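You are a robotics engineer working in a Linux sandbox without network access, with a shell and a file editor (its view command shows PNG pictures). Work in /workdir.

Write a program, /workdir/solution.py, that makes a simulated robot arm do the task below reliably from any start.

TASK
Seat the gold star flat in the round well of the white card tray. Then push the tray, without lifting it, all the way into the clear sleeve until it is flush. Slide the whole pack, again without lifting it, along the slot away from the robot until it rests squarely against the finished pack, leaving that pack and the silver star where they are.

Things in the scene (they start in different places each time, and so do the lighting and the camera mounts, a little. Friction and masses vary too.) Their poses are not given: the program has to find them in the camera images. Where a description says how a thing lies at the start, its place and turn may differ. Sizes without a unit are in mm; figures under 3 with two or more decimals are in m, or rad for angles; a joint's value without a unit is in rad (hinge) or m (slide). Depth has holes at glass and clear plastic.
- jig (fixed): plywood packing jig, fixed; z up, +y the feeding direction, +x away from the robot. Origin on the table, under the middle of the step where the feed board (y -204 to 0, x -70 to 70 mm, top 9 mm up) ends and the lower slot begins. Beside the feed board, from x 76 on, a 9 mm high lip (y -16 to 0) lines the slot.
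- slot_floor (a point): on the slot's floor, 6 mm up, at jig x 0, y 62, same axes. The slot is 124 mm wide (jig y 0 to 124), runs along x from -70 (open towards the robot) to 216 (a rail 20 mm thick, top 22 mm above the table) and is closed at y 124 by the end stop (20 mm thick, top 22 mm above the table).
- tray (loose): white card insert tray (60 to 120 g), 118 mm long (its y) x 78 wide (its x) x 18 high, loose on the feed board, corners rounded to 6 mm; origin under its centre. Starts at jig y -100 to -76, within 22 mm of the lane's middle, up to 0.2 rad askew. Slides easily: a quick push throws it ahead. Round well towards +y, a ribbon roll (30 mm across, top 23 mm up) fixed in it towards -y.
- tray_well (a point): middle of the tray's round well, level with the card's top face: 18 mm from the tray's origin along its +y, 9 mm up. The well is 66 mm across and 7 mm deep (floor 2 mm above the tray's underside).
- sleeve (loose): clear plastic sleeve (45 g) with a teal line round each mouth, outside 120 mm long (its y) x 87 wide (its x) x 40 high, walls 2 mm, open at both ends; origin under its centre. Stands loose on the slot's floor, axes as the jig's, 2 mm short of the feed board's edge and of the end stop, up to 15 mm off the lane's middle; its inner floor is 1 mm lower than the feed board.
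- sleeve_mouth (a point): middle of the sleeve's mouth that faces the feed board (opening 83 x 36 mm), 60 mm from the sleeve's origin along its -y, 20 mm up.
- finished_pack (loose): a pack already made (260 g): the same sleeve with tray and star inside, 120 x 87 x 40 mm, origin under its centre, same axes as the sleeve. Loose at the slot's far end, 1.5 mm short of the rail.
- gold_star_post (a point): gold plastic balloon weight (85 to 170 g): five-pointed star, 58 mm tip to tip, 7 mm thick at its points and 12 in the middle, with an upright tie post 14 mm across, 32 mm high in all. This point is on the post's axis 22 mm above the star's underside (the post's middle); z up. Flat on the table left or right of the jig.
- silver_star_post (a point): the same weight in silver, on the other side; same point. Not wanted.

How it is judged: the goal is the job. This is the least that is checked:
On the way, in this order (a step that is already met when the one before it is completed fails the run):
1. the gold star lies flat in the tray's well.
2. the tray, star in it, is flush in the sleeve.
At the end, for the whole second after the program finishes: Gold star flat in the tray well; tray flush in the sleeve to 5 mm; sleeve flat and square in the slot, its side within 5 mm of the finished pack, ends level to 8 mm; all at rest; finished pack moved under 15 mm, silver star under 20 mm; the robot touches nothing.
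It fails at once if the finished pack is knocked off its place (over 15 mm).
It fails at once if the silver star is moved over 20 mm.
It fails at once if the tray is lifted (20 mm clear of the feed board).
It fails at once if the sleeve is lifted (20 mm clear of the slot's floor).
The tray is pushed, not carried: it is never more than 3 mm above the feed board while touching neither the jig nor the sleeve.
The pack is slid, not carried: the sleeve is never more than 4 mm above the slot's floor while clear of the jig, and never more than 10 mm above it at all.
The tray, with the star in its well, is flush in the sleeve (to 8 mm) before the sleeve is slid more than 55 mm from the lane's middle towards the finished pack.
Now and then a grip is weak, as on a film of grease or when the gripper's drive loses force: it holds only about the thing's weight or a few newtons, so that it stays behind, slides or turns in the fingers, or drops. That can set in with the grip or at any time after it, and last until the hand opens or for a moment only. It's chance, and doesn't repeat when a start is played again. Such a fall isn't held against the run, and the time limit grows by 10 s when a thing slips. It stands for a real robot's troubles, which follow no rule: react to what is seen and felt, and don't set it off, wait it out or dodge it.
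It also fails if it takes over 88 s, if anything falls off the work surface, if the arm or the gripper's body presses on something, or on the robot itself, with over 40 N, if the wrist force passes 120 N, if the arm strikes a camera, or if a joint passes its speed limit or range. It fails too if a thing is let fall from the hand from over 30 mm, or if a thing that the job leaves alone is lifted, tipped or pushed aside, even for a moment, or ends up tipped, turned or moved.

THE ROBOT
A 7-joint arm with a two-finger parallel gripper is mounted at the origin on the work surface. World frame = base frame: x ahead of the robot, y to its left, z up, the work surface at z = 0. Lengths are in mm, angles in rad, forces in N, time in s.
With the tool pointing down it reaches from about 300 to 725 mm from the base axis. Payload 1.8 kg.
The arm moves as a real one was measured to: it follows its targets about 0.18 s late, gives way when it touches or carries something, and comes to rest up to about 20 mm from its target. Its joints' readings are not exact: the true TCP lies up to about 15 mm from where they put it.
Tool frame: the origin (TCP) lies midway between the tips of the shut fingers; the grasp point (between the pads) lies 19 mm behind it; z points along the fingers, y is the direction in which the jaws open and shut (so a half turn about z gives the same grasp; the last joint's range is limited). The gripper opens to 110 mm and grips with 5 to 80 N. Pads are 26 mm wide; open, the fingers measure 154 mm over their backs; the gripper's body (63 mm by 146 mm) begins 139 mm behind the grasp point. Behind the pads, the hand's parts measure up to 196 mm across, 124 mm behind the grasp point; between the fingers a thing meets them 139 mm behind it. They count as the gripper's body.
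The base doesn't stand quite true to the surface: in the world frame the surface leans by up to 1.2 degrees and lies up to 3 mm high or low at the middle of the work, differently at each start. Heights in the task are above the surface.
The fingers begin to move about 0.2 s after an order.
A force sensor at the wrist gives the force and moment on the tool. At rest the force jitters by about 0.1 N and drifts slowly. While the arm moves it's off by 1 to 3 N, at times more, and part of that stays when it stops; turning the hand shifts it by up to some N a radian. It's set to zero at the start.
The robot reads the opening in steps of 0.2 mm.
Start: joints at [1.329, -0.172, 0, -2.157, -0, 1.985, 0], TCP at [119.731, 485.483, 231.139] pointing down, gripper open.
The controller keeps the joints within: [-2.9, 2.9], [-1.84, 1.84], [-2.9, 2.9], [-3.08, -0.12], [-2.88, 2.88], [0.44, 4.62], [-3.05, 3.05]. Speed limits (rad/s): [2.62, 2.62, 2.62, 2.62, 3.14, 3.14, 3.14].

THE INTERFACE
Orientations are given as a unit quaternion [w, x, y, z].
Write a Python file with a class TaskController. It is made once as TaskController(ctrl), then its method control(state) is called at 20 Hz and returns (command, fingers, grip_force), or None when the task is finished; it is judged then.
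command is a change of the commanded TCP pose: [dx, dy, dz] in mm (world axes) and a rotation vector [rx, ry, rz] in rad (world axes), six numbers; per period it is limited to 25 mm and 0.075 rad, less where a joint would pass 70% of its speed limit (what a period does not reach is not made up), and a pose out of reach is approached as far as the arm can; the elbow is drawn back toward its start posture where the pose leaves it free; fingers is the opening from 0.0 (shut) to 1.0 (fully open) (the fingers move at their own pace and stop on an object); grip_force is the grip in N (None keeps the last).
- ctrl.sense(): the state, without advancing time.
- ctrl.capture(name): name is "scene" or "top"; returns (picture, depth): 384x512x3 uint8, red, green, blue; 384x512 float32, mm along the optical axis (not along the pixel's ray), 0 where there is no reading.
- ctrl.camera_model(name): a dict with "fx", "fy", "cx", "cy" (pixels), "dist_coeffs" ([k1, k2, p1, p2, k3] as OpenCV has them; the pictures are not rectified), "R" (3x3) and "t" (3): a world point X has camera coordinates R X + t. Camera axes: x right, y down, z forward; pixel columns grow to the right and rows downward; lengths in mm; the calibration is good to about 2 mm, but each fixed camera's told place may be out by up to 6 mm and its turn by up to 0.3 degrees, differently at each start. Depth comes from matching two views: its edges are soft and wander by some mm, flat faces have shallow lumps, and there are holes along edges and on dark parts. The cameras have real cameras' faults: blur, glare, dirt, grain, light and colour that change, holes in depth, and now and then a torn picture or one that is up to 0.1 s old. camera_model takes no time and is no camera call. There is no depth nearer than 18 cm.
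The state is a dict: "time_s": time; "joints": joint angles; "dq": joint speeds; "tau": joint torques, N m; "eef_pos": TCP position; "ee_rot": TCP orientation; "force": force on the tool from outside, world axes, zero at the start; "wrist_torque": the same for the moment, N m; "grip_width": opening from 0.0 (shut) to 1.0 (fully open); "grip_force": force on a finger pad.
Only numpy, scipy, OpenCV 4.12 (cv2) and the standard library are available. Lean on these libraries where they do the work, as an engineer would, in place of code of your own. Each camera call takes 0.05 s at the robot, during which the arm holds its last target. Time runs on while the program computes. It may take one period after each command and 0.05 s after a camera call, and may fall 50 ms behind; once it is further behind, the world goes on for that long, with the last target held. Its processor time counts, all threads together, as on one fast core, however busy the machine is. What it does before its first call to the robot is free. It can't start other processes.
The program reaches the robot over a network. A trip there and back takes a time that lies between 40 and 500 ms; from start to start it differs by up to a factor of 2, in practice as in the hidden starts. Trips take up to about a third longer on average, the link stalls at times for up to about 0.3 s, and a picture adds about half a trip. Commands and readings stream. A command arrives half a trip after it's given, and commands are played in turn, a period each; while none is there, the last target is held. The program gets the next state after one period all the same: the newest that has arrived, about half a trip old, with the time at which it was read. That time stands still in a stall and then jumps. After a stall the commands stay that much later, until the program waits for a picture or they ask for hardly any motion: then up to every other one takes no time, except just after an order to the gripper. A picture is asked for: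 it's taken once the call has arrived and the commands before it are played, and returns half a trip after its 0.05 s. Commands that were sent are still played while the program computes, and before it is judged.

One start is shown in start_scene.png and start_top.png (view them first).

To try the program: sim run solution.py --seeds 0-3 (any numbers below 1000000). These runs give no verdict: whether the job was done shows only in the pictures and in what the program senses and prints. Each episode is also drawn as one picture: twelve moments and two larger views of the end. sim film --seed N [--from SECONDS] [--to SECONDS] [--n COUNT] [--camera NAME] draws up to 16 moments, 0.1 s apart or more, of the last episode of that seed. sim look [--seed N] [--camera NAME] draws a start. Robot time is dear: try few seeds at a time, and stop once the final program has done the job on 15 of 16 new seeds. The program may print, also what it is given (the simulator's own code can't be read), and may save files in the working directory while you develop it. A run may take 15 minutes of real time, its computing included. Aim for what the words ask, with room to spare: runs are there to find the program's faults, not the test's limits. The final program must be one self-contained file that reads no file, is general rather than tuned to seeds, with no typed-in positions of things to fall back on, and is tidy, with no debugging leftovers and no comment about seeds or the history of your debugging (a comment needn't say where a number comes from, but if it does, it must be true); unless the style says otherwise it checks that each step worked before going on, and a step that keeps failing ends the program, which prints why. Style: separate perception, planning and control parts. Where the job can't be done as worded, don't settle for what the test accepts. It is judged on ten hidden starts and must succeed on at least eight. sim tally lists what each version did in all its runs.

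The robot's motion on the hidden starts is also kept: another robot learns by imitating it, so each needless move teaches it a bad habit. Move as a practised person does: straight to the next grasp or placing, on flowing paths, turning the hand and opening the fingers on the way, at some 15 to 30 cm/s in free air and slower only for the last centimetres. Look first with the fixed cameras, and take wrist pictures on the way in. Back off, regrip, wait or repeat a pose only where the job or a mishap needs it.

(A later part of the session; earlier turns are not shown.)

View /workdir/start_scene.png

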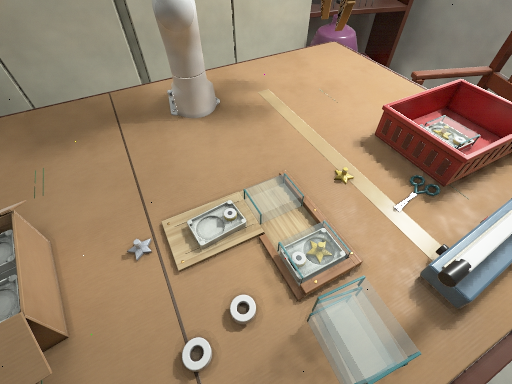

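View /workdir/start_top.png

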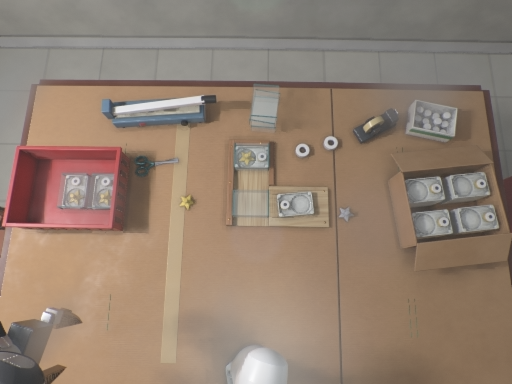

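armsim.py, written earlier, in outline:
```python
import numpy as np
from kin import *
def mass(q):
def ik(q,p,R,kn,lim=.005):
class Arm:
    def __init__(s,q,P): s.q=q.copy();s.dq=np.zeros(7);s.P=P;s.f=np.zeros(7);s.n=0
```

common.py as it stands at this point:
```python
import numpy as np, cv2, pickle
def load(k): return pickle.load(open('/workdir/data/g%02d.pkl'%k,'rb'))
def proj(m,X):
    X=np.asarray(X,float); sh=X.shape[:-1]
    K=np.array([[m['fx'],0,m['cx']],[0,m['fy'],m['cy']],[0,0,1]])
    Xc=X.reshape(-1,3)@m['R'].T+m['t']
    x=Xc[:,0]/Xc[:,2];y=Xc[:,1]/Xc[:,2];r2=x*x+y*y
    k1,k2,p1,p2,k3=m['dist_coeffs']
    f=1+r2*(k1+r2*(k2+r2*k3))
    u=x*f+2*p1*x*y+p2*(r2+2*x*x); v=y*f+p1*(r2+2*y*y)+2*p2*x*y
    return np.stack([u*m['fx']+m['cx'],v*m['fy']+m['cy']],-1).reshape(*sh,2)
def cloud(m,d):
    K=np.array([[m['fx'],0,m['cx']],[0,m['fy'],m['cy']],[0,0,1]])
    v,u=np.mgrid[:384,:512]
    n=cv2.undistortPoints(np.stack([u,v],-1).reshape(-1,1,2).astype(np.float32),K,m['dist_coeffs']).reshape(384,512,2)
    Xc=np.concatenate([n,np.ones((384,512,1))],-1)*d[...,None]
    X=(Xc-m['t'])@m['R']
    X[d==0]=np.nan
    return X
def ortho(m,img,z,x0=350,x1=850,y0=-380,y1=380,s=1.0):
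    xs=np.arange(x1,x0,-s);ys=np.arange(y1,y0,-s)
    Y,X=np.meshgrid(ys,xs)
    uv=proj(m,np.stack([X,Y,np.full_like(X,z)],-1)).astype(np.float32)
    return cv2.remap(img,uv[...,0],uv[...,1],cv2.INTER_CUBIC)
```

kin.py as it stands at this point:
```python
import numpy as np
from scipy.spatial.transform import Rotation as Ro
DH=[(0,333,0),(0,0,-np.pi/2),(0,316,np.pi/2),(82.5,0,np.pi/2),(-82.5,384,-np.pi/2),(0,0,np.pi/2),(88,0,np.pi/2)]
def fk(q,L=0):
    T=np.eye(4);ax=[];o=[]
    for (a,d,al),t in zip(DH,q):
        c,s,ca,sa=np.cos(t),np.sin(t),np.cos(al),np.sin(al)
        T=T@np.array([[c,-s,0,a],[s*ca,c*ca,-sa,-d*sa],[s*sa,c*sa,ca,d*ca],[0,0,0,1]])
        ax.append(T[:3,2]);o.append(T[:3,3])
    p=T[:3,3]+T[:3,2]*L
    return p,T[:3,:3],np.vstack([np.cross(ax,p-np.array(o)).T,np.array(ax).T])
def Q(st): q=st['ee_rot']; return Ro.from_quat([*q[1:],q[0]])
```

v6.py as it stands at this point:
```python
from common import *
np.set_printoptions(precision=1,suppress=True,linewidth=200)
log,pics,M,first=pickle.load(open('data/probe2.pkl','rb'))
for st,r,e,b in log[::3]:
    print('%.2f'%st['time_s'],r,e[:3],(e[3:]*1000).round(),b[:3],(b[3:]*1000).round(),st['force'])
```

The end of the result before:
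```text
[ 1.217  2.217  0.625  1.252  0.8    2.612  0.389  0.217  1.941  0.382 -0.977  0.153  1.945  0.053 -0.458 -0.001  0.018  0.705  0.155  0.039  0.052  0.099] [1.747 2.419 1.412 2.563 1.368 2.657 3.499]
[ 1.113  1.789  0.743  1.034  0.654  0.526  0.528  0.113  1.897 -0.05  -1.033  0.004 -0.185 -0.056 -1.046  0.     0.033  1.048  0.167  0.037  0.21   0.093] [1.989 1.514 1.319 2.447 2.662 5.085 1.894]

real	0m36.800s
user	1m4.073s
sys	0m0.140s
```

```bash
cd /workdir; cat > tune.py <<'E'
from armsim import *
import sys
from multiprocessing import Pool
np.set_printoptions(precision=1,suppress=True,linewidth=220)
def rot(yaw):
    y=np.array([np.cos(yaw),np.sin(yaw),0]);z=np.array([0,0,-1.]);return np.stack([np.cross(y,z),y,z],1)
F0=np.array([1.1,1.3,.7,1.3,.65,.5,.45])
def trial(C,seed,verbose=False):
    rng=np.random.default_rng(seed)
    P=dict(F=F0*rng.uniform(.75,1.3,7),b=np.array([0,1.9,0,-1,0,0,0])+rng.normal(size=7)*F0*.2,B=np.zeros(7),arm=np.full(7,.05),ds=rng.uniform(.8,1.05))
    delay=rng.uniform(.13,.19)
    a=Arm(Q0,P);p0,R0,_=fk(Q0,348.3);ref0=np.r_[p0,-.24]
    side=rng.choice([-1,1]);S=np.array([rng.uniform(400,580),side*rng.uniform(250,400)]);W=np.array([rng.uniform(450,530),rng.uniform(-150,0)])
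    ys=-2.0 if side>0 else -1.3
    c1=rng.normal(size=2)*6;c2=rng.normal(size=2)*3
    T1=2.4 if side>0 else 3.6
    plan=[(0,T1,[*S,60,ys]),(T1+.5,.9,[*(S+c1),14,ys]),(T1+2.4,.9,[*(S+c1),80,ys]),(T1+2.8,1.8,[*W,80,-1.7]),(T1+4,.9,[*W,50,-1.7]),(T1+5.5,.6,[*(W+c2),44,-1.7]),(T1+6.1,.9,[*(W+c2),25,-1.7]),
      (T1+7.5,1,[*(W+c2),50,-1.7]),(T1+8,1.5,[*(W+[0,-50]),45,-3.1]),(T1+9.8,.8,[*(W+[0,-50]),14,-3.1]),(T1+11,1.,[*(W+[18,-40]),14,-3.0]),(T1+12.5,1.6,[*(W+[18,50]),14,-3.0])]
    checks=[T1+.45,T1+1.8,T1+5.4,T1+6.8,T1+7.1,T1+10.9,T1+12.4,T1+13.3,T1+13.7,T1+14.3]
    def ref(t):
        r=ref0.copy();prev=ref0
        for t0,T,g in plan:
            u=np.clip((t-t0)/T,0,1);r+=(np.array(g)-prev)*u**3*(10-15*u+6*u*u);prev=np.array(g)
        return r
    qd=Q0.copy();f=Q0.copy();ts=[-1,0];qds=[Q0,Q0];qr=Q0.copy();s=np.zeros(7);b=np.zeros(6);hist=[ref0]*12;model=ref0.copy();dq0=np.zeros(7);log=[]
    for k in range(int((T1+14.6)*20)):
        t=k*.05;p,R,_=fk(a.q,348.3);r=ref(t);hist.append(r)
        m0=model.copy();model+=(hist[-C['d']]-model)*C['a'];sp=np.linalg.norm((model-m0)*[1,1,1,100])*20
        e=np.r_[model[:3]-p,Ro.from_matrix(rot(model[3])@R.T).as_rotvec()]
        ec=np.clip(e,[-6]*3+[-.03]*3,[6]*3+[.03]*3)
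        b+=C['ki']*ec/(1+(sp/C['v0'])**2)
        qn=ik(qr,r[:3],rot(r[3]),.04);dq=(qn-qr)*20;qr=qn
        Jt=fk(qr,348.3)[2];J=fk(qr,107)[2];J[:3]/=1e3
        s=np.clip(s+(dq*.05+C['ke']*np.linalg.pinv(Jt)@ec/(1+(sp/C['v0'])**2))/C['dl'],-1,1)
        u=C['ff']*F0*s+C['m']*mass(qr)@(dq-dq0)*20+C['dd']*(Dq+J.T@Dx@J)@dq;dq0=dq
        x=Jt@np.linalg.solve(Kq+J.T@Kx@J,u)+b+C['kp']*ec
        qd=ik(qd,r[:3]+x[:3],Ro.from_rotvec(x[3:]).as_matrix()@rot(r[3]),.04);ts.append(t+1e-6);qds.append(qd)
        log.append(np.r_[t,e[:3],e[3:]*1e3,x[:3]])
        T=np.array(ts[-8:]);QD=np.array(qds[-8:])
        for i in range(5):
            d=np.array([np.interp(t+i*.01-delay,T,QD[:,j]) for j in range(7)]);f+=(d-f)*.105
            a.step(f,ext=np.array([0,0,-1.3]) if T1+2.7<t<T1+7.3 else None)
    log=np.array(log)
    if verbose: print(log[::2])
    E=np.array([log[int(c*20)] for c in checks])
    return np.r_[np.hypot(E[:,1],E[:,2]),np.abs(log[int((T1+11)*20):,3]).max(),np.abs(log[:,1:4]).max(),np.abs(log[int((T1+12.6)*20):,6]).max()]
def ev(C):
    return np.sqrt(np.mean([trial(C,s)**2 for s in range(5)],0))
if __name__=='__main__':
    B=dict(d=4,a=.4,ki=.08,v0=60,ke=0,dl=.002,ff=.9,m=1,dd=1,kp=0)
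    V=[{},dict(ff=0,m=0,dd=0,d=5,a=.35),dict(m=0,dd=0,d=5,a=.35),dict(m=0),dict(dl=.0005),dict(ke=.03),dict(ke=.1),dict(ki=.12),dict(kp=.2,ki=.12),dict(v0=200),dict(ff=.7),dict(d=5,a=.6)]
    with Pool(4) as p:
        for v,r in zip(V,p.map(ev,[{**B,**v} for v in V])): print(r,v)
E
export OMP_NUM_THREADS=1; time python3 tune.py
```

```text
[ 1.5  1.2  1.   0.7  0.8  1.3  1.1  3.2  2.8  2.1  1.7 12.3  8.1] {}
[ 2.9  3.1  2.1  0.9  1.   5.4  2.5  7.   7.3  4.   4.5 16.8 35.4] {'ff': 0, 'm': 0, 'dd': 0, 'd': 5, 'a': 0.35}
[ 3.6  2.7  1.   0.9  1.1  1.5  1.2  2.8  2.4  2.5  3.  11.9 11. ] {'m': 0, 'dd': 0, 'd': 5, 'a': 0.35}
[ 2.6  2.4  1.3  1.6  1.7  1.4  1.3  3.9  2.8  2.7  4.5 15.3  7.7] {'m': 0}
[ 1.5  1.   1.2  0.9  0.7  1.4  1.1  3.1  2.6  1.9  1.5 12.1  6.7] {'dl': 0.0005}
[ 1.4  1.   1.2  0.5  0.6  1.3  1.   3.1  2.6  1.9  1.6 11.9  6.9] {'ke': 0.03}
[ 1.4  0.8  1.3  0.6  0.5  1.2  0.9  2.9  2.4  1.6  1.5 11.9  6.4] {'ke': 0.1}
[ 1.8  2.   1.3  2.3  2.3  1.6  1.   4.2  2.9  1.9  3.2 12.3 10.1] {'ki': 0.12}
[ 1.3  1.2  1.1  1.3  1.1  1.4  1.   3.9  2.2  1.5  3.5 11.   7. ] {'kp': 0.2, 'ki': 0.12}
[ 3.1  1.7  1.7  0.7  0.8  1.3  1.   3.3  2.3  1.9  1.9 11.3  7.9] {'v0': 200}
[ 1.3  1.   1.2  0.5  0.3  1.3  1.6  3.8  2.8  2.3  1.6 12.9 13.3] {'ff': 0.7}
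[1.4 1.  1.1 0.8 0.9 1.3 1.  2.6 2.7 1.9 1.5 9.4 8.3] {'d': 5, 'a': 0.6}

real	0m16.951s
user	1m1.852s
sys	0m0.103s
```

```bash
cd /workdir; cat > v10.py <<'E'
from common import *;from kin import *
log,pics,M,first=pickle.load(open('data/probe2.pkl','rb'))
ims=[]
for P in pics[1:7]:
    st=P['st2'];X=cloud(M['scene'],P['scene'][1]);ok=np.isfinite(X[...,0]);col=P['scene'][0][ok][:,::-1];X=X[ok]
    L=(X-st['eef_pos'])@Q(st).as_matrix();k=(np.abs(L[:,0])<60)&(np.abs(L[:,1])<110)&(L[:,2]<30)&(L[:,2]>-260);L=L[k];col=col[k]
    im=np.full((600,640,3),255,np.uint8)
    for g in range(-260,40,20): cv2.line(im,(0,(g+265)*2),(640,(g+265)*2),(220,220,220) if g else (0,0,255))
    for g in range(-100,101,20): cv2.line(im,(210+g*2,0),(210+g*2,600),(220,220,220) if g else (0,0,255))
    for g in range(-40,41,20): cv2.line(im,(530+g*2,0),(530+g*2,600),(220,220,220) if g else (0,0,255))
    for l,c in zip(L,col):
        c=tuple(int(v*.7) for v in c)
        cv2.circle(im,(int(210+l[1]*2),int((l[2]+265)*2)),1,c,-1);cv2.circle(im,(int(530+l[0]*2),int((l[2]+265)*2)),1,c,-1)
    cv2.putText(im,'%.1f'%(st['grip_width']*110),(5,590),0,.7,0);ims.append(im)
cv2.imwrite('o0.png',np.vstack([np.hstack(ims[:3]),np.hstack(ims[3:])]))
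ims=[]
for P in pics[1:7]:
    c=proj(M['scene'],P['st2']['eef_pos']).astype(int)
    ims.append(cv2.resize(P['scene'][0][max(0,c[1]-125):max(0,c[1]-125)+140,c[0]-80:c[0]+70,::-1],None,fx=4,fy=4,interpolation=cv2.INTER_CUBIC))
cv2.imwrite('o1.png',np.vstack([np.hstack(ims[:3]),np.hstack(ims[3:])]))
E
python3 v10.py
```

View /workdir/o0.png

View /workdir/o1.png

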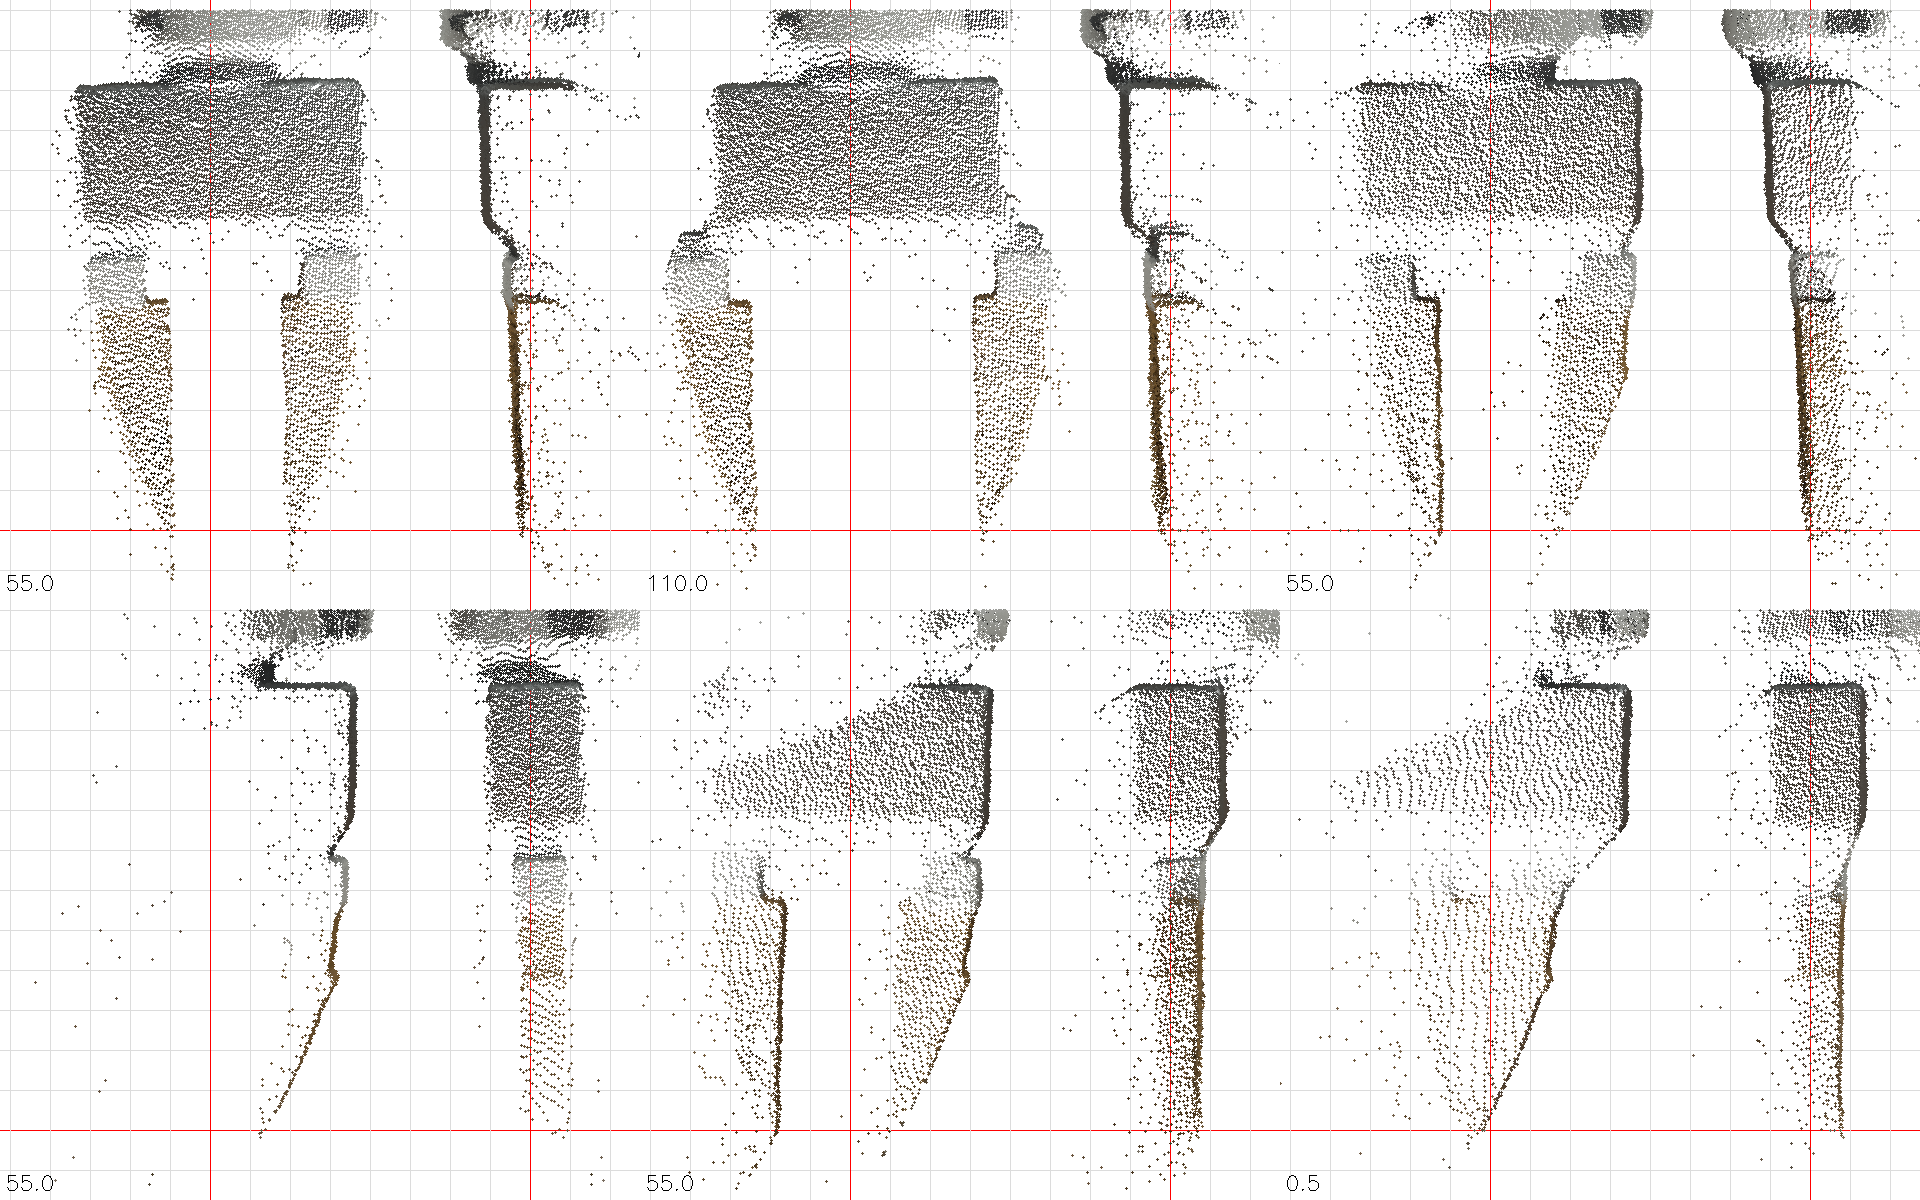

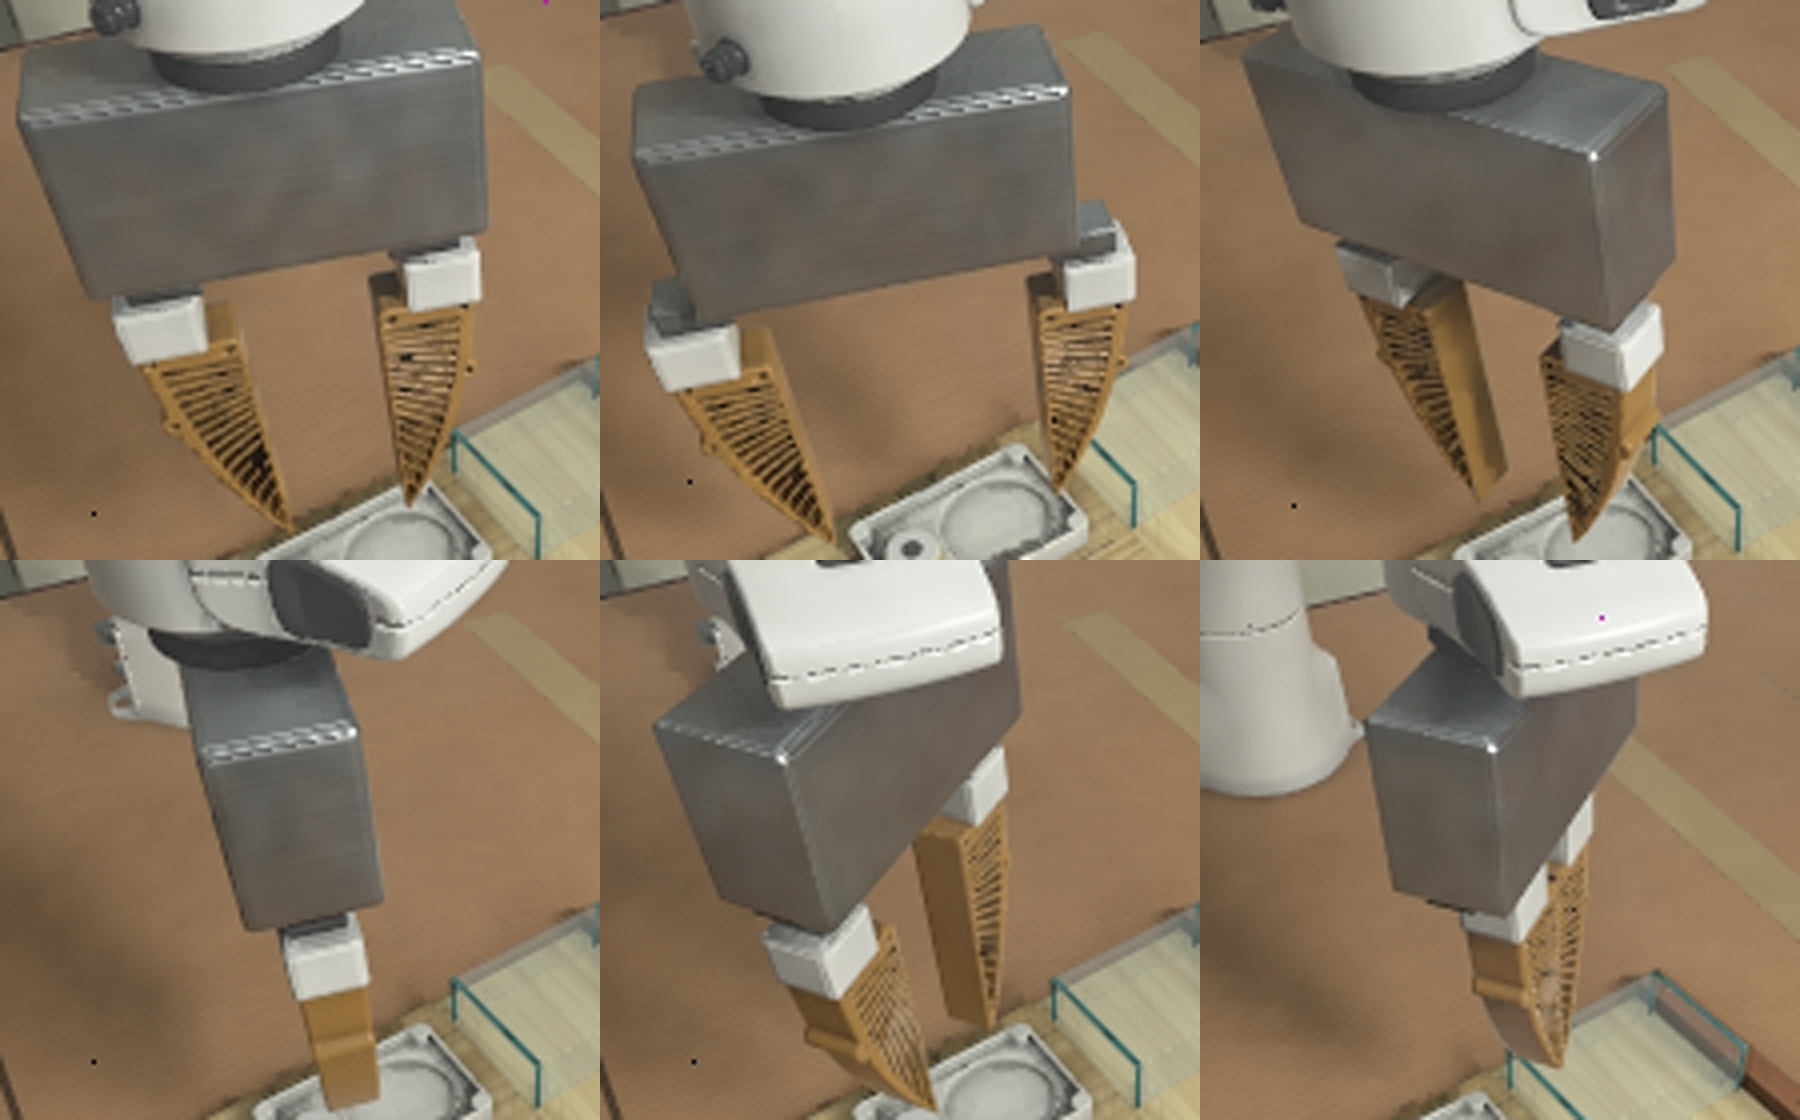

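```bash
cd /workdir; cat > p1_perception.py <<'E'
"""Seat the gold star in the tray, push the tray into the sleeve, slide the pack home.

The file has three parts: perception (poses from the scene camera), control (smooth motion of a
soft, sticky arm) and planning (the steps of the job, each with its check).
Lengths are in mm, angles in rad. Poses are given in the table frame: the scene camera's world
frame, levelled so that the work surface is z = 0.
"""
from collections import deque, namedtuple

import cv2
import numpy as np
from scipy import ndimage
from scipy.spatial.transform import Rotation

# ------------------------------------------------------------------------------------------------
# Sizes and small geometry
# ------------------------------------------------------------------------------------------------
BOARD_Z, SLOT_Z, SLOT_MIDDLE, SLOT_WIDTH = 9.0, 6.0, 62.0, 124.0
TRAY_HALF_X, TRAY_HALF_Y, TRAY_HEIGHT = 39.0, 59.0, 18.0
WELL_Y, WELL_RADIUS, WELL_FLOOR = 18.0, 33.0, 2.0
SLEEVE_HALF_X, SLEEVE_HALF_Y, SLEEVE_HEIGHT = 43.5, 60.0, 40.0
FINISHED_X = 216.0 - 1.5 - SLEEVE_HALF_X
STAR_RADIUS, STAR_NOTCH, STAR_HEIGHT, POST_RADIUS = 29.0, 14.0, 32.0, 7.0
MAX_OPENING, PAD_HALF = 110.0, 13.0
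UP = np.array([0.0, 0.0, 1.0])


class Failure(Exception):
    """A step of the job that cannot be completed."""


def turn(rotvec):
    return Rotation.from_rotvec(rotvec).as_matrix()


def rotvec(matrix):
    return Rotation.from_matrix(matrix).as_rotvec()


def wrap(angle, period=2 * np.pi):
    return (angle + period / 2) % period - period / 2


class Pose(namedtuple("Pose", "p R")):
    """A rigid frame: its origin and its axes."""

    @classmethod
    def flat(cls, x, y, z, yaw):
        return cls(np.array([x, y, z], float), turn(UP * yaw))

    @property
    def yaw(self):
        return np.arctan2(self.R[1, 0], self.R[0, 0])

    @property
    def tilt(self):
        return np.arccos(min(1.0, self.R[2, 2]))

    def at(self, local):
        return np.asarray(local, float) @ self.R.T + self.p

    def local(self, points):
        return (np.asarray(points, float) - self.p) @ self.R

    def moved(self, step):
        """Shifted by step[:3] and turned about its own origin by the rotation vector step[3:]."""
        return Pose(self.p + step[:3], turn(step[3:]) @ self.R)

    def minus(self, other):
        return np.r_[self.p - other.p, rotvec(self.R @ other.R.T)]


# ------------------------------------------------------------------------------------------------
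# Perception: shapes, as signed distances in each thing's own frame
# ------------------------------------------------------------------------------------------------
def span(value, low, high):
    return np.maximum(low - value, value - high)


def overlap(*distances):
    """Distance to the intersection of slabs that stand at right angles to each other."""
    outside = np.sqrt(sum(np.maximum(d, 0.0) ** 2 for d in distances))
    return outside + np.minimum(np.maximum.reduce(distances), 0.0)


def jig_shape(x, y, z):
    boxes = [(-70, 70, -204, 0, BOARD_Z), (76, 236, -16, 0, BOARD_Z), (-70, 216, 0, 124, SLOT_Z),
             (216, 236, 0, 124, 22), (-70, 236, 124, 144, 22)]
    parts = [overlap(span(x, x0, x1), span(y, y0, y1), z - top) for x0, x1, y0, y1, top in boxes]
    return np.minimum.reduce(parts + [z])


def tray_shape(x, y, z):
    outline = overlap(np.abs(x) - TRAY_HALF_X + 6, np.abs(y) - TRAY_HALF_Y + 6) - 6
    rim = overlap(span(outline, -3.0, 0), z - TRAY_HEIGHT)
    corners = overlap(np.hypot(np.abs(x) - TRAY_HALF_X + 6, np.abs(y) - TRAY_HALF_Y + 6) - 6,
                      z - TRAY_HEIGHT)
    card = overlap(np.maximum(outline, WELL_RADIUS - np.hypot(x, y - WELL_Y)), z - 9)
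    floor = overlap(outline, z - WELL_FLOOR)
    roll = overlap(np.hypot(x, y + 36) - 15, z - 23)
    return np.minimum.reduce([rim, corners, card, floor, roll])


def tray_on_board_shape(x, y, z):
    return np.minimum(tray_shape(x, y, z), z)


def star_shape(x, y, z):
    radius = np.hypot(x, y)
    angle = np.abs(wrap(np.arctan2(y, x), 2 * np.pi / 5))
    u, v = radius * np.cos(angle) - STAR_RADIUS, radius * np.sin(angle)
    eu, ev = STAR_NOTCH * np.cos(np.pi / 5) - STAR_RADIUS, STAR_NOTCH * np.sin(np.pi / 5)
    along = np.clip((u * eu + v * ev) / (eu * eu + ev * ev), 0, 1)
    outline = np.hypot(u - along * eu, v - along * ev) * np.sign(u * ev - v * eu)
    body = overlap(outline, span(z, 0, 12 - 5 * np.minimum(radius / STAR_RADIUS, 1)))
    return np.minimum(body, overlap(radius - POST_RADIUS, span(z, 0, STAR_HEIGHT)))


HP = [24, 70, -223, 14, 11, 39, -138, -115, 12, 2, 17, 28, 36]
def hand_shape(opening):
    def shape(x, y, z):
        x, y = np.abs(x), np.abs(y)
        out = y - opening / 2
        body = overlap(x - HP[0], y - HP[1], span(z, HP[2], -158))
        mount = overlap(x - HP[3], span(out, HP[4], HP[5]), span(z, HP[6], HP[7]))
        back = 0.95 * (out - np.interp(-z, [0, 40, 75, 115], HP[9:13]))
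        finger = overlap(x - HP[8], np.maximum(-out, back), span(z, HP[7], 0))
        return np.minimum.reduce([body, mount, finger])
    return shape


# ------------------------------------------------------------------------------------------------
# Perception: fitting
# ------------------------------------------------------------------------------------------------
ON_TABLE, UPRIGHT, FREE = [0, 1, 5], [0, 1, 2, 5], [0, 1, 2, 3, 4, 5]


def thinned(points, count):
    return points[np.linspace(0, len(points) - 1, min(count, len(points))).astype(int)]


def robust_step(jacobian, residual, scale, damping):
    weight = 1 / (1 + (residual / scale) ** 2) ** 2
    normal = jacobian.T @ (jacobian * weight[:, None]) + np.diag(damping)
    return -np.linalg.solve(normal, jacobian.T @ (weight * residual))


def fit_shape(shape, points, pose, freedoms, scales):
    """Move a shape onto depth points, trusting fewer of the far ones in each round."""
    nudges = np.vstack([np.zeros(3), 0.5 * np.eye(3)])[:, None]
    damping = np.array([0.5, 0.5, 0.5, 500, 500, 500])[freedoms]
    for scale in scales:
        distance = shape(*(pose.local(points) + nudges).transpose(2, 0, 1))
        normal = 2 * (distance[1:] - distance[0]).T @ pose.R.T
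        jacobian = -np.c_[normal, np.cross(points - pose.p, normal)]
        step = np.zeros(6)
        step[freedoms] = robust_step(jacobian[:, freedoms], distance[0], scale, damping)
        pose = pose.moved(step)
    return pose


def distance_to(shape, pose, points):
    return shape(*pose.local(points).T)


def sample(image, pixels):
    return ndimage.map_coordinates(image, [pixels[..., 1], pixels[..., 0]], order=1, mode="nearest")


def segment(start, end, outward, spacing=3.0):
    """Points along an edge, and for each a point just outside it."""
    count = max(2, int(np.linalg.norm(np.subtract(end, start)) / spacing))
    points = np.linspace(start, end, count)
    return np.stack([points, points + (points[1] - points[0]) * 0.1, points + outward], 1)


def fit_edges(camera, image, edges, pose, freedoms, reaches):
    """Move a thing's edges onto the steps of an image that is higher outside them.

    Returns the pose and the share of the edge points that then lie on a step.
    """
    damping = np.array([0.02, 0.02, 0.02, 20, 20, 20])[freedoms]
    for reach in reaches:
        world = pose.at(edges)
        pixel, ahead, outside = camera.project(world).transpose(1, 0, 2)
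        normal = (ahead - pixel)[:, ::-1] * [1, -1]
        normal *= np.sign(np.sum(normal * (outside - pixel), 1))[:, None]
        normal /= np.linalg.norm(normal, axis=1)[:, None]
        offsets = np.arange(-reach - 0.75, reach + 0.8, 0.25)
        profile = sample(image, pixel[:, None] + offsets[:, None] * normal[:, None])
        rise = np.maximum(profile[:, 6:] - profile[:, :-6], 0)
        peak = rise.max(1)
        crest = np.maximum(rise - 0.7 * peak[:, None], 0) + 1e-12
        found = crest @ offsets[3:-3] / crest.sum(1)
        clear = peak > 0.3 * np.percentile(peak, 75)
        shifted = camera.project(world[:, :1] + np.eye(3)) - pixel[:, None]
        slope = np.einsum("nij,nj->ni", shifted, normal)
        jacobian = np.c_[slope, np.cross(world[:, 0] - pose.p, slope)]
        step = np.zeros(6)
        step[freedoms] = robust_step(jacobian[clear][:, freedoms], -found[clear], 0.6 * reach, damping)
        pose = pose.moved(step)
    return pose, np.mean(clear & (np.abs(found) < 0.8))


# ------------------------------------------------------------------------------------------------
# Perception: the camera and its pictures
# ------------------------------------------------------------------------------------------------
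class Camera:
    def __init__(self, model, size=(384, 512)):
        self.matrix = np.array([[model["fx"], 0, model["cx"]], [0, model["fy"], model["cy"]], [0, 0, 1]])
        self.distortion = np.asarray(model["dist_coeffs"], float)
        axes = np.asarray(model["R"]).T
        self.pose = Pose(-axes @ np.asarray(model["t"]), axes)
        rows, columns = np.indices(size)
        pixels = np.dstack([columns, rows]).reshape(-1, 1, 2).astype(np.float32)
        rays = cv2.undistortPoints(pixels, self.matrix, self.distortion).reshape(*size, 2)
        self.rays = np.dstack([rays, np.ones(size)]).astype(np.float32)

    def project(self, points):
        local = self.pose.local(points)
        x, y = local[..., 0] / local[..., 2], local[..., 1] / local[..., 2]
        k1, k2, p1, p2, k3 = self.distortion
        r2 = x * x + y * y
        radial = 1 + r2 * (k1 + r2 * (k2 + r2 * k3))
        u = x * radial + 2 * p1 * x * y + p2 * (r2 + 2 * x * x)
        v = y * radial + 2 * p2 * x * y + p1 * (r2 + 2 * y * y)
        return np.stack([u, v], -1) * np.diag(self.matrix)[:2] + self.matrix[:2, 2]

    def cloud(self, depth):
        return cv2.transform(self.rays * depth[..., None], np.c_[self.pose.R, self.pose.p])

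    def level(self, depth):
        """Find the work surface, re-express the camera in its frame and return that frame."""
        points = self.cloud(depth)[::3, ::3][depth[::3, ::3] > 0].astype(float)
        x, y, z = points.T
        points = points[(span(x, 280, 740) < 0) & (np.abs(y) < 420) & (np.abs(z) < 35)]
        if len(points) < 500:
            raise Failure("the work surface is not seen")
        design = np.c_[points[:, :2], np.ones(len(points))]
        plane = np.linalg.lstsq(design, points[:, 2], rcond=None)[0]
        for scale in (8, 6, 4, 3, 3, 3):
            plane += robust_step(design, design @ plane - points[:, 2], scale, np.zeros(3))
        table = Pose(UP * plane[2], turn([plane[1], -plane[0], 0]))
        self.pose = Pose(table.local(self.pose.p), table.R.T @ self.pose.R)
        return table


class View:
    """One picture, with its depth turned into points in the table frame."""

    def __init__(self, camera, picture, depth):
        self.camera, self.depth = camera, depth
        self.colour = picture.astype(np.float32)
        self.points = camera.cloud(depth)
        self.valid = depth > 0
        self.holes = cv2.morphologyEx((~self.valid).astype(np.uint8), cv2.MORPH_OPEN, np.ones((2, 2)),
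                                      anchor=(0, 0)) * 0 + (~self.valid).astype(np.float32)
        kernel = np.ones((3, 3), np.uint8)
        jump = cv2.dilate(depth, kernel) - cv2.erode(np.where(self.valid, depth, 1e4).astype(np.float32), kernel)
        self.solid = self.valid & (jump < 0.035 * depth)

    def window(self, pose, low, high):
        """The slice of the picture that shows a box in a thing's frame."""
        corners = np.array(np.meshgrid(*zip(low, high))).reshape(3, -1).T
        pixels = self.camera.project(pose.at(corners))
        (u0, v0), (u1, v1) = np.maximum([pixels.min(0), pixels.max(0) + 2], 0).astype(int)
        return np.s_[v0:v1, u0:u1]

    def inside(self, pose, low, high, mask=None):
        """The depth points within a box in a thing's frame."""
        window = self.window(pose, low, high)
        points = self.points[window][(self.valid if mask is None else mask)[window]].astype(float)
        local = pose.local(points)
        return points[np.all((local > low) & (local < high), axis=1)]

    def plan(self, image, grid):
        """An image resampled on a level grid of points, as if seen from straight above."""
        pixels = self.camera.project(grid).astype(np.float32)
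        return cv2.remap(image, pixels[..., 0], pixels[..., 1], cv2.INTER_LINEAR)

    def heights(self, ceiling):
        z = np.clip(self.points[..., 2], 0, ceiling) * self.valid
        weight = cv2.blur(self.valid.astype(np.float32), (3, 3))
        return np.where(self.valid, z, cv2.blur(z, (3, 3)) / np.maximum(weight, 0.1))


def level_grid(pose, xs, ys, z):
    x, y = np.meshgrid(xs, ys, indexing="ij")
    return pose.at(np.dstack([x, y, np.full_like(x, z)]))


def best_match(image, grid, template, yaws):
    """Where and at which yaw template(x, y) is most like a plan image, by squared difference."""
    step = np.linalg.norm(grid[1, 0] - grid[0, 0])
    best = (np.inf, None, None)
    for yaw in yaws:
        patch, (row, column) = template(yaw, step)
        cost = cv2.matchTemplate(image, patch.astype(np.float32), cv2.TM_CCORR)
        _, score, _, (u, v) = cv2.minMaxLoc(cost)
        if -score < best[0]:
            best = (-score, grid[v + row, u + column], yaw)
    return best[1], best[2]


def turned_patch(function, xs, ys):
    """A template maker for a function of a thing's own x and y, over the given extent."""
    def template(yaw, step):
        x, y = np.meshgrid(np.arange(xs[0], xs[1], step), np.arange(ys[0], ys[1], step), indexing="ij")
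        c, s = np.cos(yaw), np.sin(yaw)
        return function(c * x + s * y, c * y - s * x), (round(-xs[0] / step), round(-ys[0] / step))
    return template


# ------------------------------------------------------------------------------------------------
# Perception: the things
# ------------------------------------------------------------------------------------------------
WORLD = Pose.flat(0, 0, 0, 0)


def find_jig(view):
    """The jig, first by its feed board and the depth holes of its two sleeves, then by its shape."""
    def pattern(x, y):
        board = overlap(np.abs(x) - 70, span(y, -204, 0))
        slot = overlap(span(x, -60, 230), span(y, 0, 144))
        sleeves = overlap(np.minimum(np.abs(x), np.abs(x - FINISHED_X)) - 44, span(y, 2, 122))
        raised = (board < 0) * 1.0 - ((board > 0) & (board < 24) & (slot > 16))
        return np.dstack([raised, 1.0 * (sleeves < 0) - ((sleeves > 16) & (sleeves < 40))])

    xs, ys = np.arange(180, 960, 6.0), np.arange(-480, 440, 6.0)
    grid = level_grid(WORLD, xs, ys, BOARD_Z)
    image = np.dstack([view.plan(view.heights(BOARD_Z) / BOARD_Z, grid),
                       view.plan(view.holes, level_grid(WORLD, xs, ys, 26.0))]) - 0.5
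    origin, yaw = best_match(image, grid, turned_patch(pattern, (-156, 294), (-252, 252)),
                             np.arange(-0.48, 0.5, 0.06))
    jig = Pose.flat(origin[0], origin[1], 0, yaw)
    points = view.inside(jig, (-95, -230, -10), (260, 170, 26))
    x, y, z = jig.local(points).T
    points = points[((y > 0) | (z < BOARD_Z + 3)) & (z > 1.5)]
    if len(points) < 1000:
        raise Failure("the jig is not seen")
    return fit_shape(jig_shape, thinned(points, 2500), jig, ON_TABLE, (10, 8, 6, 4, 3, 3))


def sleeve_edges(near=True):
    """The long edges that bound a sleeve as the camera, beyond its +x side, sees it."""
    y = SLEEVE_HALF_Y - 8
    far = segment((-SLEEVE_HALF_X, -y, SLEEVE_HEIGHT), (-SLEEVE_HALF_X, y, SLEEVE_HEIGHT), (-1, 0, 0))
    low = segment((SLEEVE_HALF_X, -y, 0), (SLEEVE_HALF_X, y, 0), (1, 0, 0))
    return np.vstack([far, low]) if near else far


def find_sleeve(view, jig, x, reach):
    """The sleeve, by the hole that it leaves in the depth, within `reach` pixels of jig x."""
    guess = Pose(jig.at([x, SLOT_MIDDLE, SLOT_Z]), jig.R)
    return fit_edges(view.camera, 1 - cv2.blur(view.holes, (3, 3)), sleeve_edges(), guess, ON_TABLE,
                     (reach, reach, 3, 2, 2))


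def tray_outline(camera, tray):
    """The tray's outline in the picture: the foot of the sides that face the camera, the top of the others."""
    eye = tray.local(camera.pose.p)
    x, y = TRAY_HALF_X, TRAY_HALF_Y
    edges = []
    for start, end, outward in [((x, 8 - y), (x, y - 8), (1, 0)), ((-x, 8 - y), (-x, y - 8), (-1, 0)),
                                ((8 - x, y), (x - 8, y), (0, 1)), ((8 - x, -y), (x - 8, -y), (0, -1))]:
        z = 0 if np.dot(eye[:2] - start, outward) > 0 else TRAY_HEIGHT
        edges.append(segment((*start, z), (*end, z), (*outward, 0)))
    return np.vstack(edges)


def warmth(view):
    """Low on white card, higher on wood, whether lit or in shade."""
    red, _, blue = cv2.split(view.colour)
    return (red - blue) / (red + blue + 8)


def refine_tray(view, tray):
    points = view.inside(tray, (-55, -75, -3), (55, 75, 27))
    tray = fit_shape(tray_on_board_shape, thinned(points[points[:, 2] > BOARD_Z + 1], 1500), tray, ON_TABLE, (8, 6, 4, 3, 3, 3))
    fine, q = fit_edges(view.camera, warmth(view), tray_outline(view.camera, tray), tray, ON_TABLE, (2.5, 2, 1.5))
    return tray, fine, q


def find_tray(view, jig):
    """The tray, at any yaw on the feed board."""
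    def pattern(x, y):
        outline = overlap(np.abs(x) - TRAY_HALF_X, np.abs(y) - TRAY_HALF_Y)
        height = np.select([outline > 0, outline > -6, np.hypot(x, y + 36) < 15, np.hypot(x, y - WELL_Y) < 30],
                           [0, 15, 23, WELL_FLOOR], 9)
        return (height - 7.0) * (outline < 12)

    grid = level_grid(jig, np.arange(-132, 133, 3.0), np.arange(-270, 40, 3.0), BOARD_Z + 14)
    height = view.points[..., 2] - BOARD_Z
    image = view.plan(np.where(view.valid & (height < 27), np.maximum(height, 0), 0), grid) - 7
    origin, yaw = best_match(image, grid, turned_patch(pattern, (-81, 82), (-81, 82)),
                             np.linspace(-np.pi, np.pi, 48, endpoint=False))
    return refine_tray(view, Pose.flat(origin[0], origin[1], BOARD_Z, jig.yaw + yaw))
E
cat > t1.py <<'E'
from common import load
from p1_perception import *
import time,pickle
cv2.setNumThreads(1)
np.set_printoptions(precision=1,suppress=True,linewidth=220)
out={};acc=[]
for k in range(40):
  d=load(k)
  for i in (0,1):
    cam=Camera(d['scene_m']);t0=time.time();T=cam.level(d['scene'][i][1]);v=View(cam,*d['scene'][i]);t1=time.time()
    jig=find_jig(v);t2=time.time();sl,q=find_sleeve(v,jig,0,7);tr,fine,q2=find_tray(v,jig);t3=time.time()
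    fp,q3=fit_edges(cam,1-cv2.blur(v.holes,(3,3)),sleeve_edges(False),Pose(jig.at([FINISHED_X,62,6]),jig.R),ON_TABLE,(3,2,2))
    df=np.r_[jig.R.T@(fine.p-tr.p),(fine.yaw-tr.yaw)*1e3];acc.append(np.r_[df,(sl.yaw-jig.yaw)*1e3,jig.local(fp.p)[0],(fp.yaw-jig.yaw)*1e3])
    if i==0 or np.abs(fine.p-out[k][3].p).max()>1: print(k,i,jig.p[:2],'%.3f'%jig.yaw,'sl',jig.local(sl.p)[:2],'%.0f %.2f'%((sl.yaw-jig.yaw)*1e3,q),'fp %.1f'%jig.local(fp.p)[0],'tray',jig.local(fine.p)[:2],'%.2f'%wrap(fine.yaw-jig.yaw),df,'%.2f'%q2,np.array([t1-t0,t2-t1,t3-t2])*1e3)
    if i==0: out[k]=(cam,jig,sl,fine,tr)
print(np.mean(acc,0),np.std(acc,0))
pickle.dump(out,open('data/static.pkl','wb'))
E
export OMP_NUM_THREADS=1; python3 t1.py
```

```text
0 0 [434.8  85.8] -0.122 sl [ 9. 62.] 3 1.00 fp 171.0 tray [ -3.5 -94.1] 0.23 [-1.3  1.2  0.  -3. ] 0.70 [12.6 45.8 47.4]
1 0 [527.   -7.4] 0.111 sl [-4.9 62. ] 2 1.00 fp 171.6 tray [ -7.3 -79.9] -0.02 [  0.4   1.4   0.  -13. ] 0.99 [ 5.1 44.5 43.8]
2 0 [454.4 -84.6] -0.097 sl [ 3.5 62. ] -4 1.00 fp 171.4 tray [ -4.  -83.9] 0.06 [-1.   0.   0.  14.1] 0.99 [ 4.7 43.6 42.9]
3 0 [432.6  52.7] 0.024 sl [-11.4  62. ] 3 1.00 fp 171.6 tray [   2.2 -117.4] -0.26 [ -0.4   0.4   0.  -23.2] 0.76 [ 4.7 43.2 42.6]
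4 0 [470.9  11.4] -0.098 sl [ 3.4 62. ] 2 1.00 fp 171.2 tray [ -3.6 -80.9] -0.05 [-0.4  0.4  0.  -1.4] 0.72 [ 5.  43.2 43.3]
5 0 [480.7 -79.4] -0.040 sl [-12.3  62. ] -7 0.99 fp 172.0 tray [  0.2 -91.1] 0.07 [ 0.1  0.5  0.  -1.1] 0.99 [ 5.2 45.4 43.1]
6 0 [451.5 -47.5] -0.028 sl [15. 62.] -0 1.00 fp 171.5 tray [ -0.8 -96.1] 1.53 [-0.2  0.6  0.   8.3] 0.88 [ 4.9 44.  44. ]
7 0 [492.8 -38.4] -0.068 sl [-5.5 62. ] 0 1.00 fp 171.2 tray [-11.7 -89.4] 0.02 [-0.6  0.1  0.  -1.6] 0.96 [ 5.1 42.4 42.6]
8 0 [480.7 107.4] 0.067 sl [11.1 62. ] -2 1.00 fp 171.3 tray [ -13.5 -113. ] -0.12 [-1.9  2.7  0.  15.5] 0.69 [ 4.8 47.4 43. ]
9 0 [463.   73.3] 0.068 sl [ 7.1 62. ] 0 1.00 fp 171.6 tray [ 10.1 -96.5] 0.15 [ -0.    1.    0.  -18.8] 0.90 [ 4.7 43.5 44.1]
10 0 [534.8  25. ] -0.086 sl [ 0.1 62. ] -1 1.00 fp 171.1 tray [ -4.5 -93.3] -0.30 [ -0.1   0.5   0.  -13.2] 0.86 [ 5.2 43.9 43.6]
11 0 [507.9 114.6] -0.110 sl [-10.1  62. ] -1 1.00 fp 171.5 tray [  -1.7 -119.2] -3.09 [-0.9  0.2  0.   0.4] 0.95 [ 5.1 45.1 43.2]
12 0 [482.2 -31.1] -0.079 sl [-4.2 62. ] -3 1.00 fp 171.4 tray [ -2.6 -93.2] -0.10 [ 0.7 -0.4  0.   6.1] 1.00 [ 5.3 44.2 43.9]
13 0 [522.3  18.6] -0.055 sl [-12.6  62. ] -4 1.00 fp 171.5 tray [-12.  -95.9] 2.96 [ -1.5  -0.1   0.  -13.6] 0.96 [ 5.5 47.4 47.6]
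14 0 [499.8   6.2] 0.090 sl [ 4.4 62. ] 3 1.00 fp 171.3 tray [  6.2 -81.7] -0.00 [-0.4  0.4  0.   2.3] 0.89 [ 6.4 48.3 57.7]
15 0 [439.4  70.4] -0.114 sl [ 1.6 62. ] -1 1.00 fp 170.4 tray [  -7.2 -105.2] 2.91 [-0.7 -0.1  0.   3. ] 1.00 [ 5.1 45.4 46.4]
16 0 [510.1 -84. ] -0.038 sl [ 4.3 62. ] 5 1.00 fp 171.5 tray [-14.8 -82.4] 0.19 [-0.   0.7  0.   7. ] 0.98 [ 5.6 44.4 44.4]
17 0 [431.4 -45. ] -0.024 sl [-8.1 62. ] -1 1.00 fp 171.5 tray [ -4.7 -85.8] 0.32 [-1.5  1.1  0.  -8.7] 0.89 [ 5.9 44.7 43.8]
18 0 [464.7 -71.8] -0.104 sl [14.2 62. ] 1 1.00 fp 171.2 tray [  -8.8 -120.6] -0.19 [-0.7  0.5  0.   4.4] 1.00 [ 4.9 44.8 44. ]
19 0 [430.  -55.9] -0.105 sl [-5.4 62. ] -2 1.00 fp 171.1 tray [ -4.7 -86.2] 0.05 [-0.5  0.8  0.  -4.4] 0.76 [ 5.8 45.9 46.9]
20 0 [456.7  92.2] 0.000 sl [-3.9 62. ] 5 1.00 fp 171.1 tray [-11.3 -97.7] 0.13 [-2.2  1.5  0.   3.4] 0.85 [ 5.6 44.8 43.2]
21 0 [465.9 129.7] -0.103 sl [ 3.1 62. ] 6 1.00 fp 170.9 tray [ -0.7 -90.4] -2.86 [-1.8  2.   0.  -4.3] 0.81 [ 5.8 42.4 42.9]
22 0 [471.9   8.9] 0.037 sl [-1.2 62. ] -1 1.00 fp 171.2 tray [  10.8 -118.8] 0.05 [-0.1  0.8  0.   4.7] 0.98 [ 6.8 44.1 43.4]
23 0 [442.3  22. ] -0.097 sl [ 4. 62.] -2 1.00 fp 170.9 tray [-20.8 -90.6] -0.05 [-1.3  0.1  0.  14. ] 0.71 [ 6.2 46.2 45.4]
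24 0 [525.3 -52.9] 0.005 sl [ 2.1 62. ] -2 1.00 fp 171.1 tray [   3.7 -129.2] -2.96 [-0.7 -0.4  0.   5.9] 0.81 [ 5.  44.7 49.3]
25 0 [492.   73.1] -0.029 sl [-13.2  62. ] -7 1.00 fp 172.1 tray [  2.6 -97.1] -0.07 [0.3 1.2 0.  0.5] 0.99 [ 6.9 57.7 60.5]
26 0 [438.3 -96.2] 0.055 sl [ 9.9 62. ] -6 1.00 fp 171.4 tray [  10.7 -110.9] 3.12 [-1.3 -0.5  0.  -2.4] 1.00 [ 5.5 47.4 67.3]
27 0 [496.3  82.7] -0.045 sl [13.2 62. ] 6 1.00 fp 171.4 tray [ 15.8 -77.8] -0.05 [-0.2  0.7  0.   6.4] 0.81 [ 5.  44.6 42.8]
28 0 [470.8 137.3] -0.114 sl [-13.3  62. ] -1 1.00 fp 171.3 tray [  -9.3 -108.6] 3.02 [-1.7 -0.1  0.  -2.5] 0.81 [ 5.5 44.2 42.7]
29 0 [450.  115.7] -0.059 sl [-11.3  62. ] 3 1.00 fp 170.9 tray [ 20.5 -78.3] -0.14 [ -0.4   1.5   0.  -16. ] 0.68 [ 5.1 45.7 44.3]
30 0 [443.2 128.4] 0.022 sl [ 8.8 62. ] -2 1.00 fp 171.4 tray [  11.4 -126.1] 0.09 [ 0.2  1.5  0.  -1.8] 0.83 [ 5.1 43.7 43.3]
31 0 [ 525.2 -117. ] -0.003 sl [ 5.9 62. ] 1 1.00 fp 171.6 tray [  0.7 -92. ] -2.91 [ -0.4  -0.5   0.  -13.2] 1.00 [ 6.  52.6 50.8]
32 0 [425.1 128.2] -0.042 sl [ 5.3 62. ] -1 1.00 fp 170.9 tray [  2.9 -82.8] -3.02 [ -1.2   1.5   0.  -11.4] 0.85 [ 6.7 54.4 53.3]
33 0 [455.2 140. ] -0.063 sl [ 2.2 62. ] 0 1.00 fp 171.2 tray [   2. -116.] 3.07 [ -0.9   1.    0.  -10.2] 0.78 [ 6.7 54.1 54.1]
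34 0 [437.1  53.2] 0.038 sl [ 0.2 62. ] 5 1.00 fp 171.4 tray [  12.7 -119.5] 3.01 [-1.   0.4  0.  15.5] 0.71 [ 5.8 47.2 45.5]
35 0 [491.6 -70.5] 0.111 sl [-11.  62.] -6 1.00 fp 171.9 tray [ 20.7 -91.5] -0.20 [ -0.3   0.9   0.  -14.5] 0.95 [ 5.3 46.7 45.5]
36 0 [438.  -43.7] -0.030 sl [ 4.8 62. ] 4 1.00 fp 170.8 tray [  3.3 -93.4] 2.95 [-0.9  0.6  0.  -2.9] 0.73 [ 4.9 46.  46.6]
37 0 [432.5  -0.3] 0.046 sl [-5.3 62. ] -1 1.00 fp 171.4 tray [-12.5 -97. ] -0.12 [-1.4  0.5  0.  -2.6] 0.86 [ 6.8 60.4 63. ]
38 0 [498.7 -71.1] 0.035 sl [13.7 62. ] -4 1.00 fp 171.3 tray [ 10.5 -83.1] 0.01 [-0.1  0.2  0.   3. ] 0.98 [ 6.9 56.6 44.5]
39 0 [489.  140.3] -0.050 sl [ 2.3 62. ] -5 1.00 fp 171.0 tray [-14.  -93.9] -0.00 [-1.2  1.7  0.   2. ] 0.52 [ 7.  63.  58.2]
[ -0.7   0.6   0.   -1.4  -0.2 171.3  -1. ] [ 0.6  0.7  0.  10.2  3.6  0.4  3.7]
```

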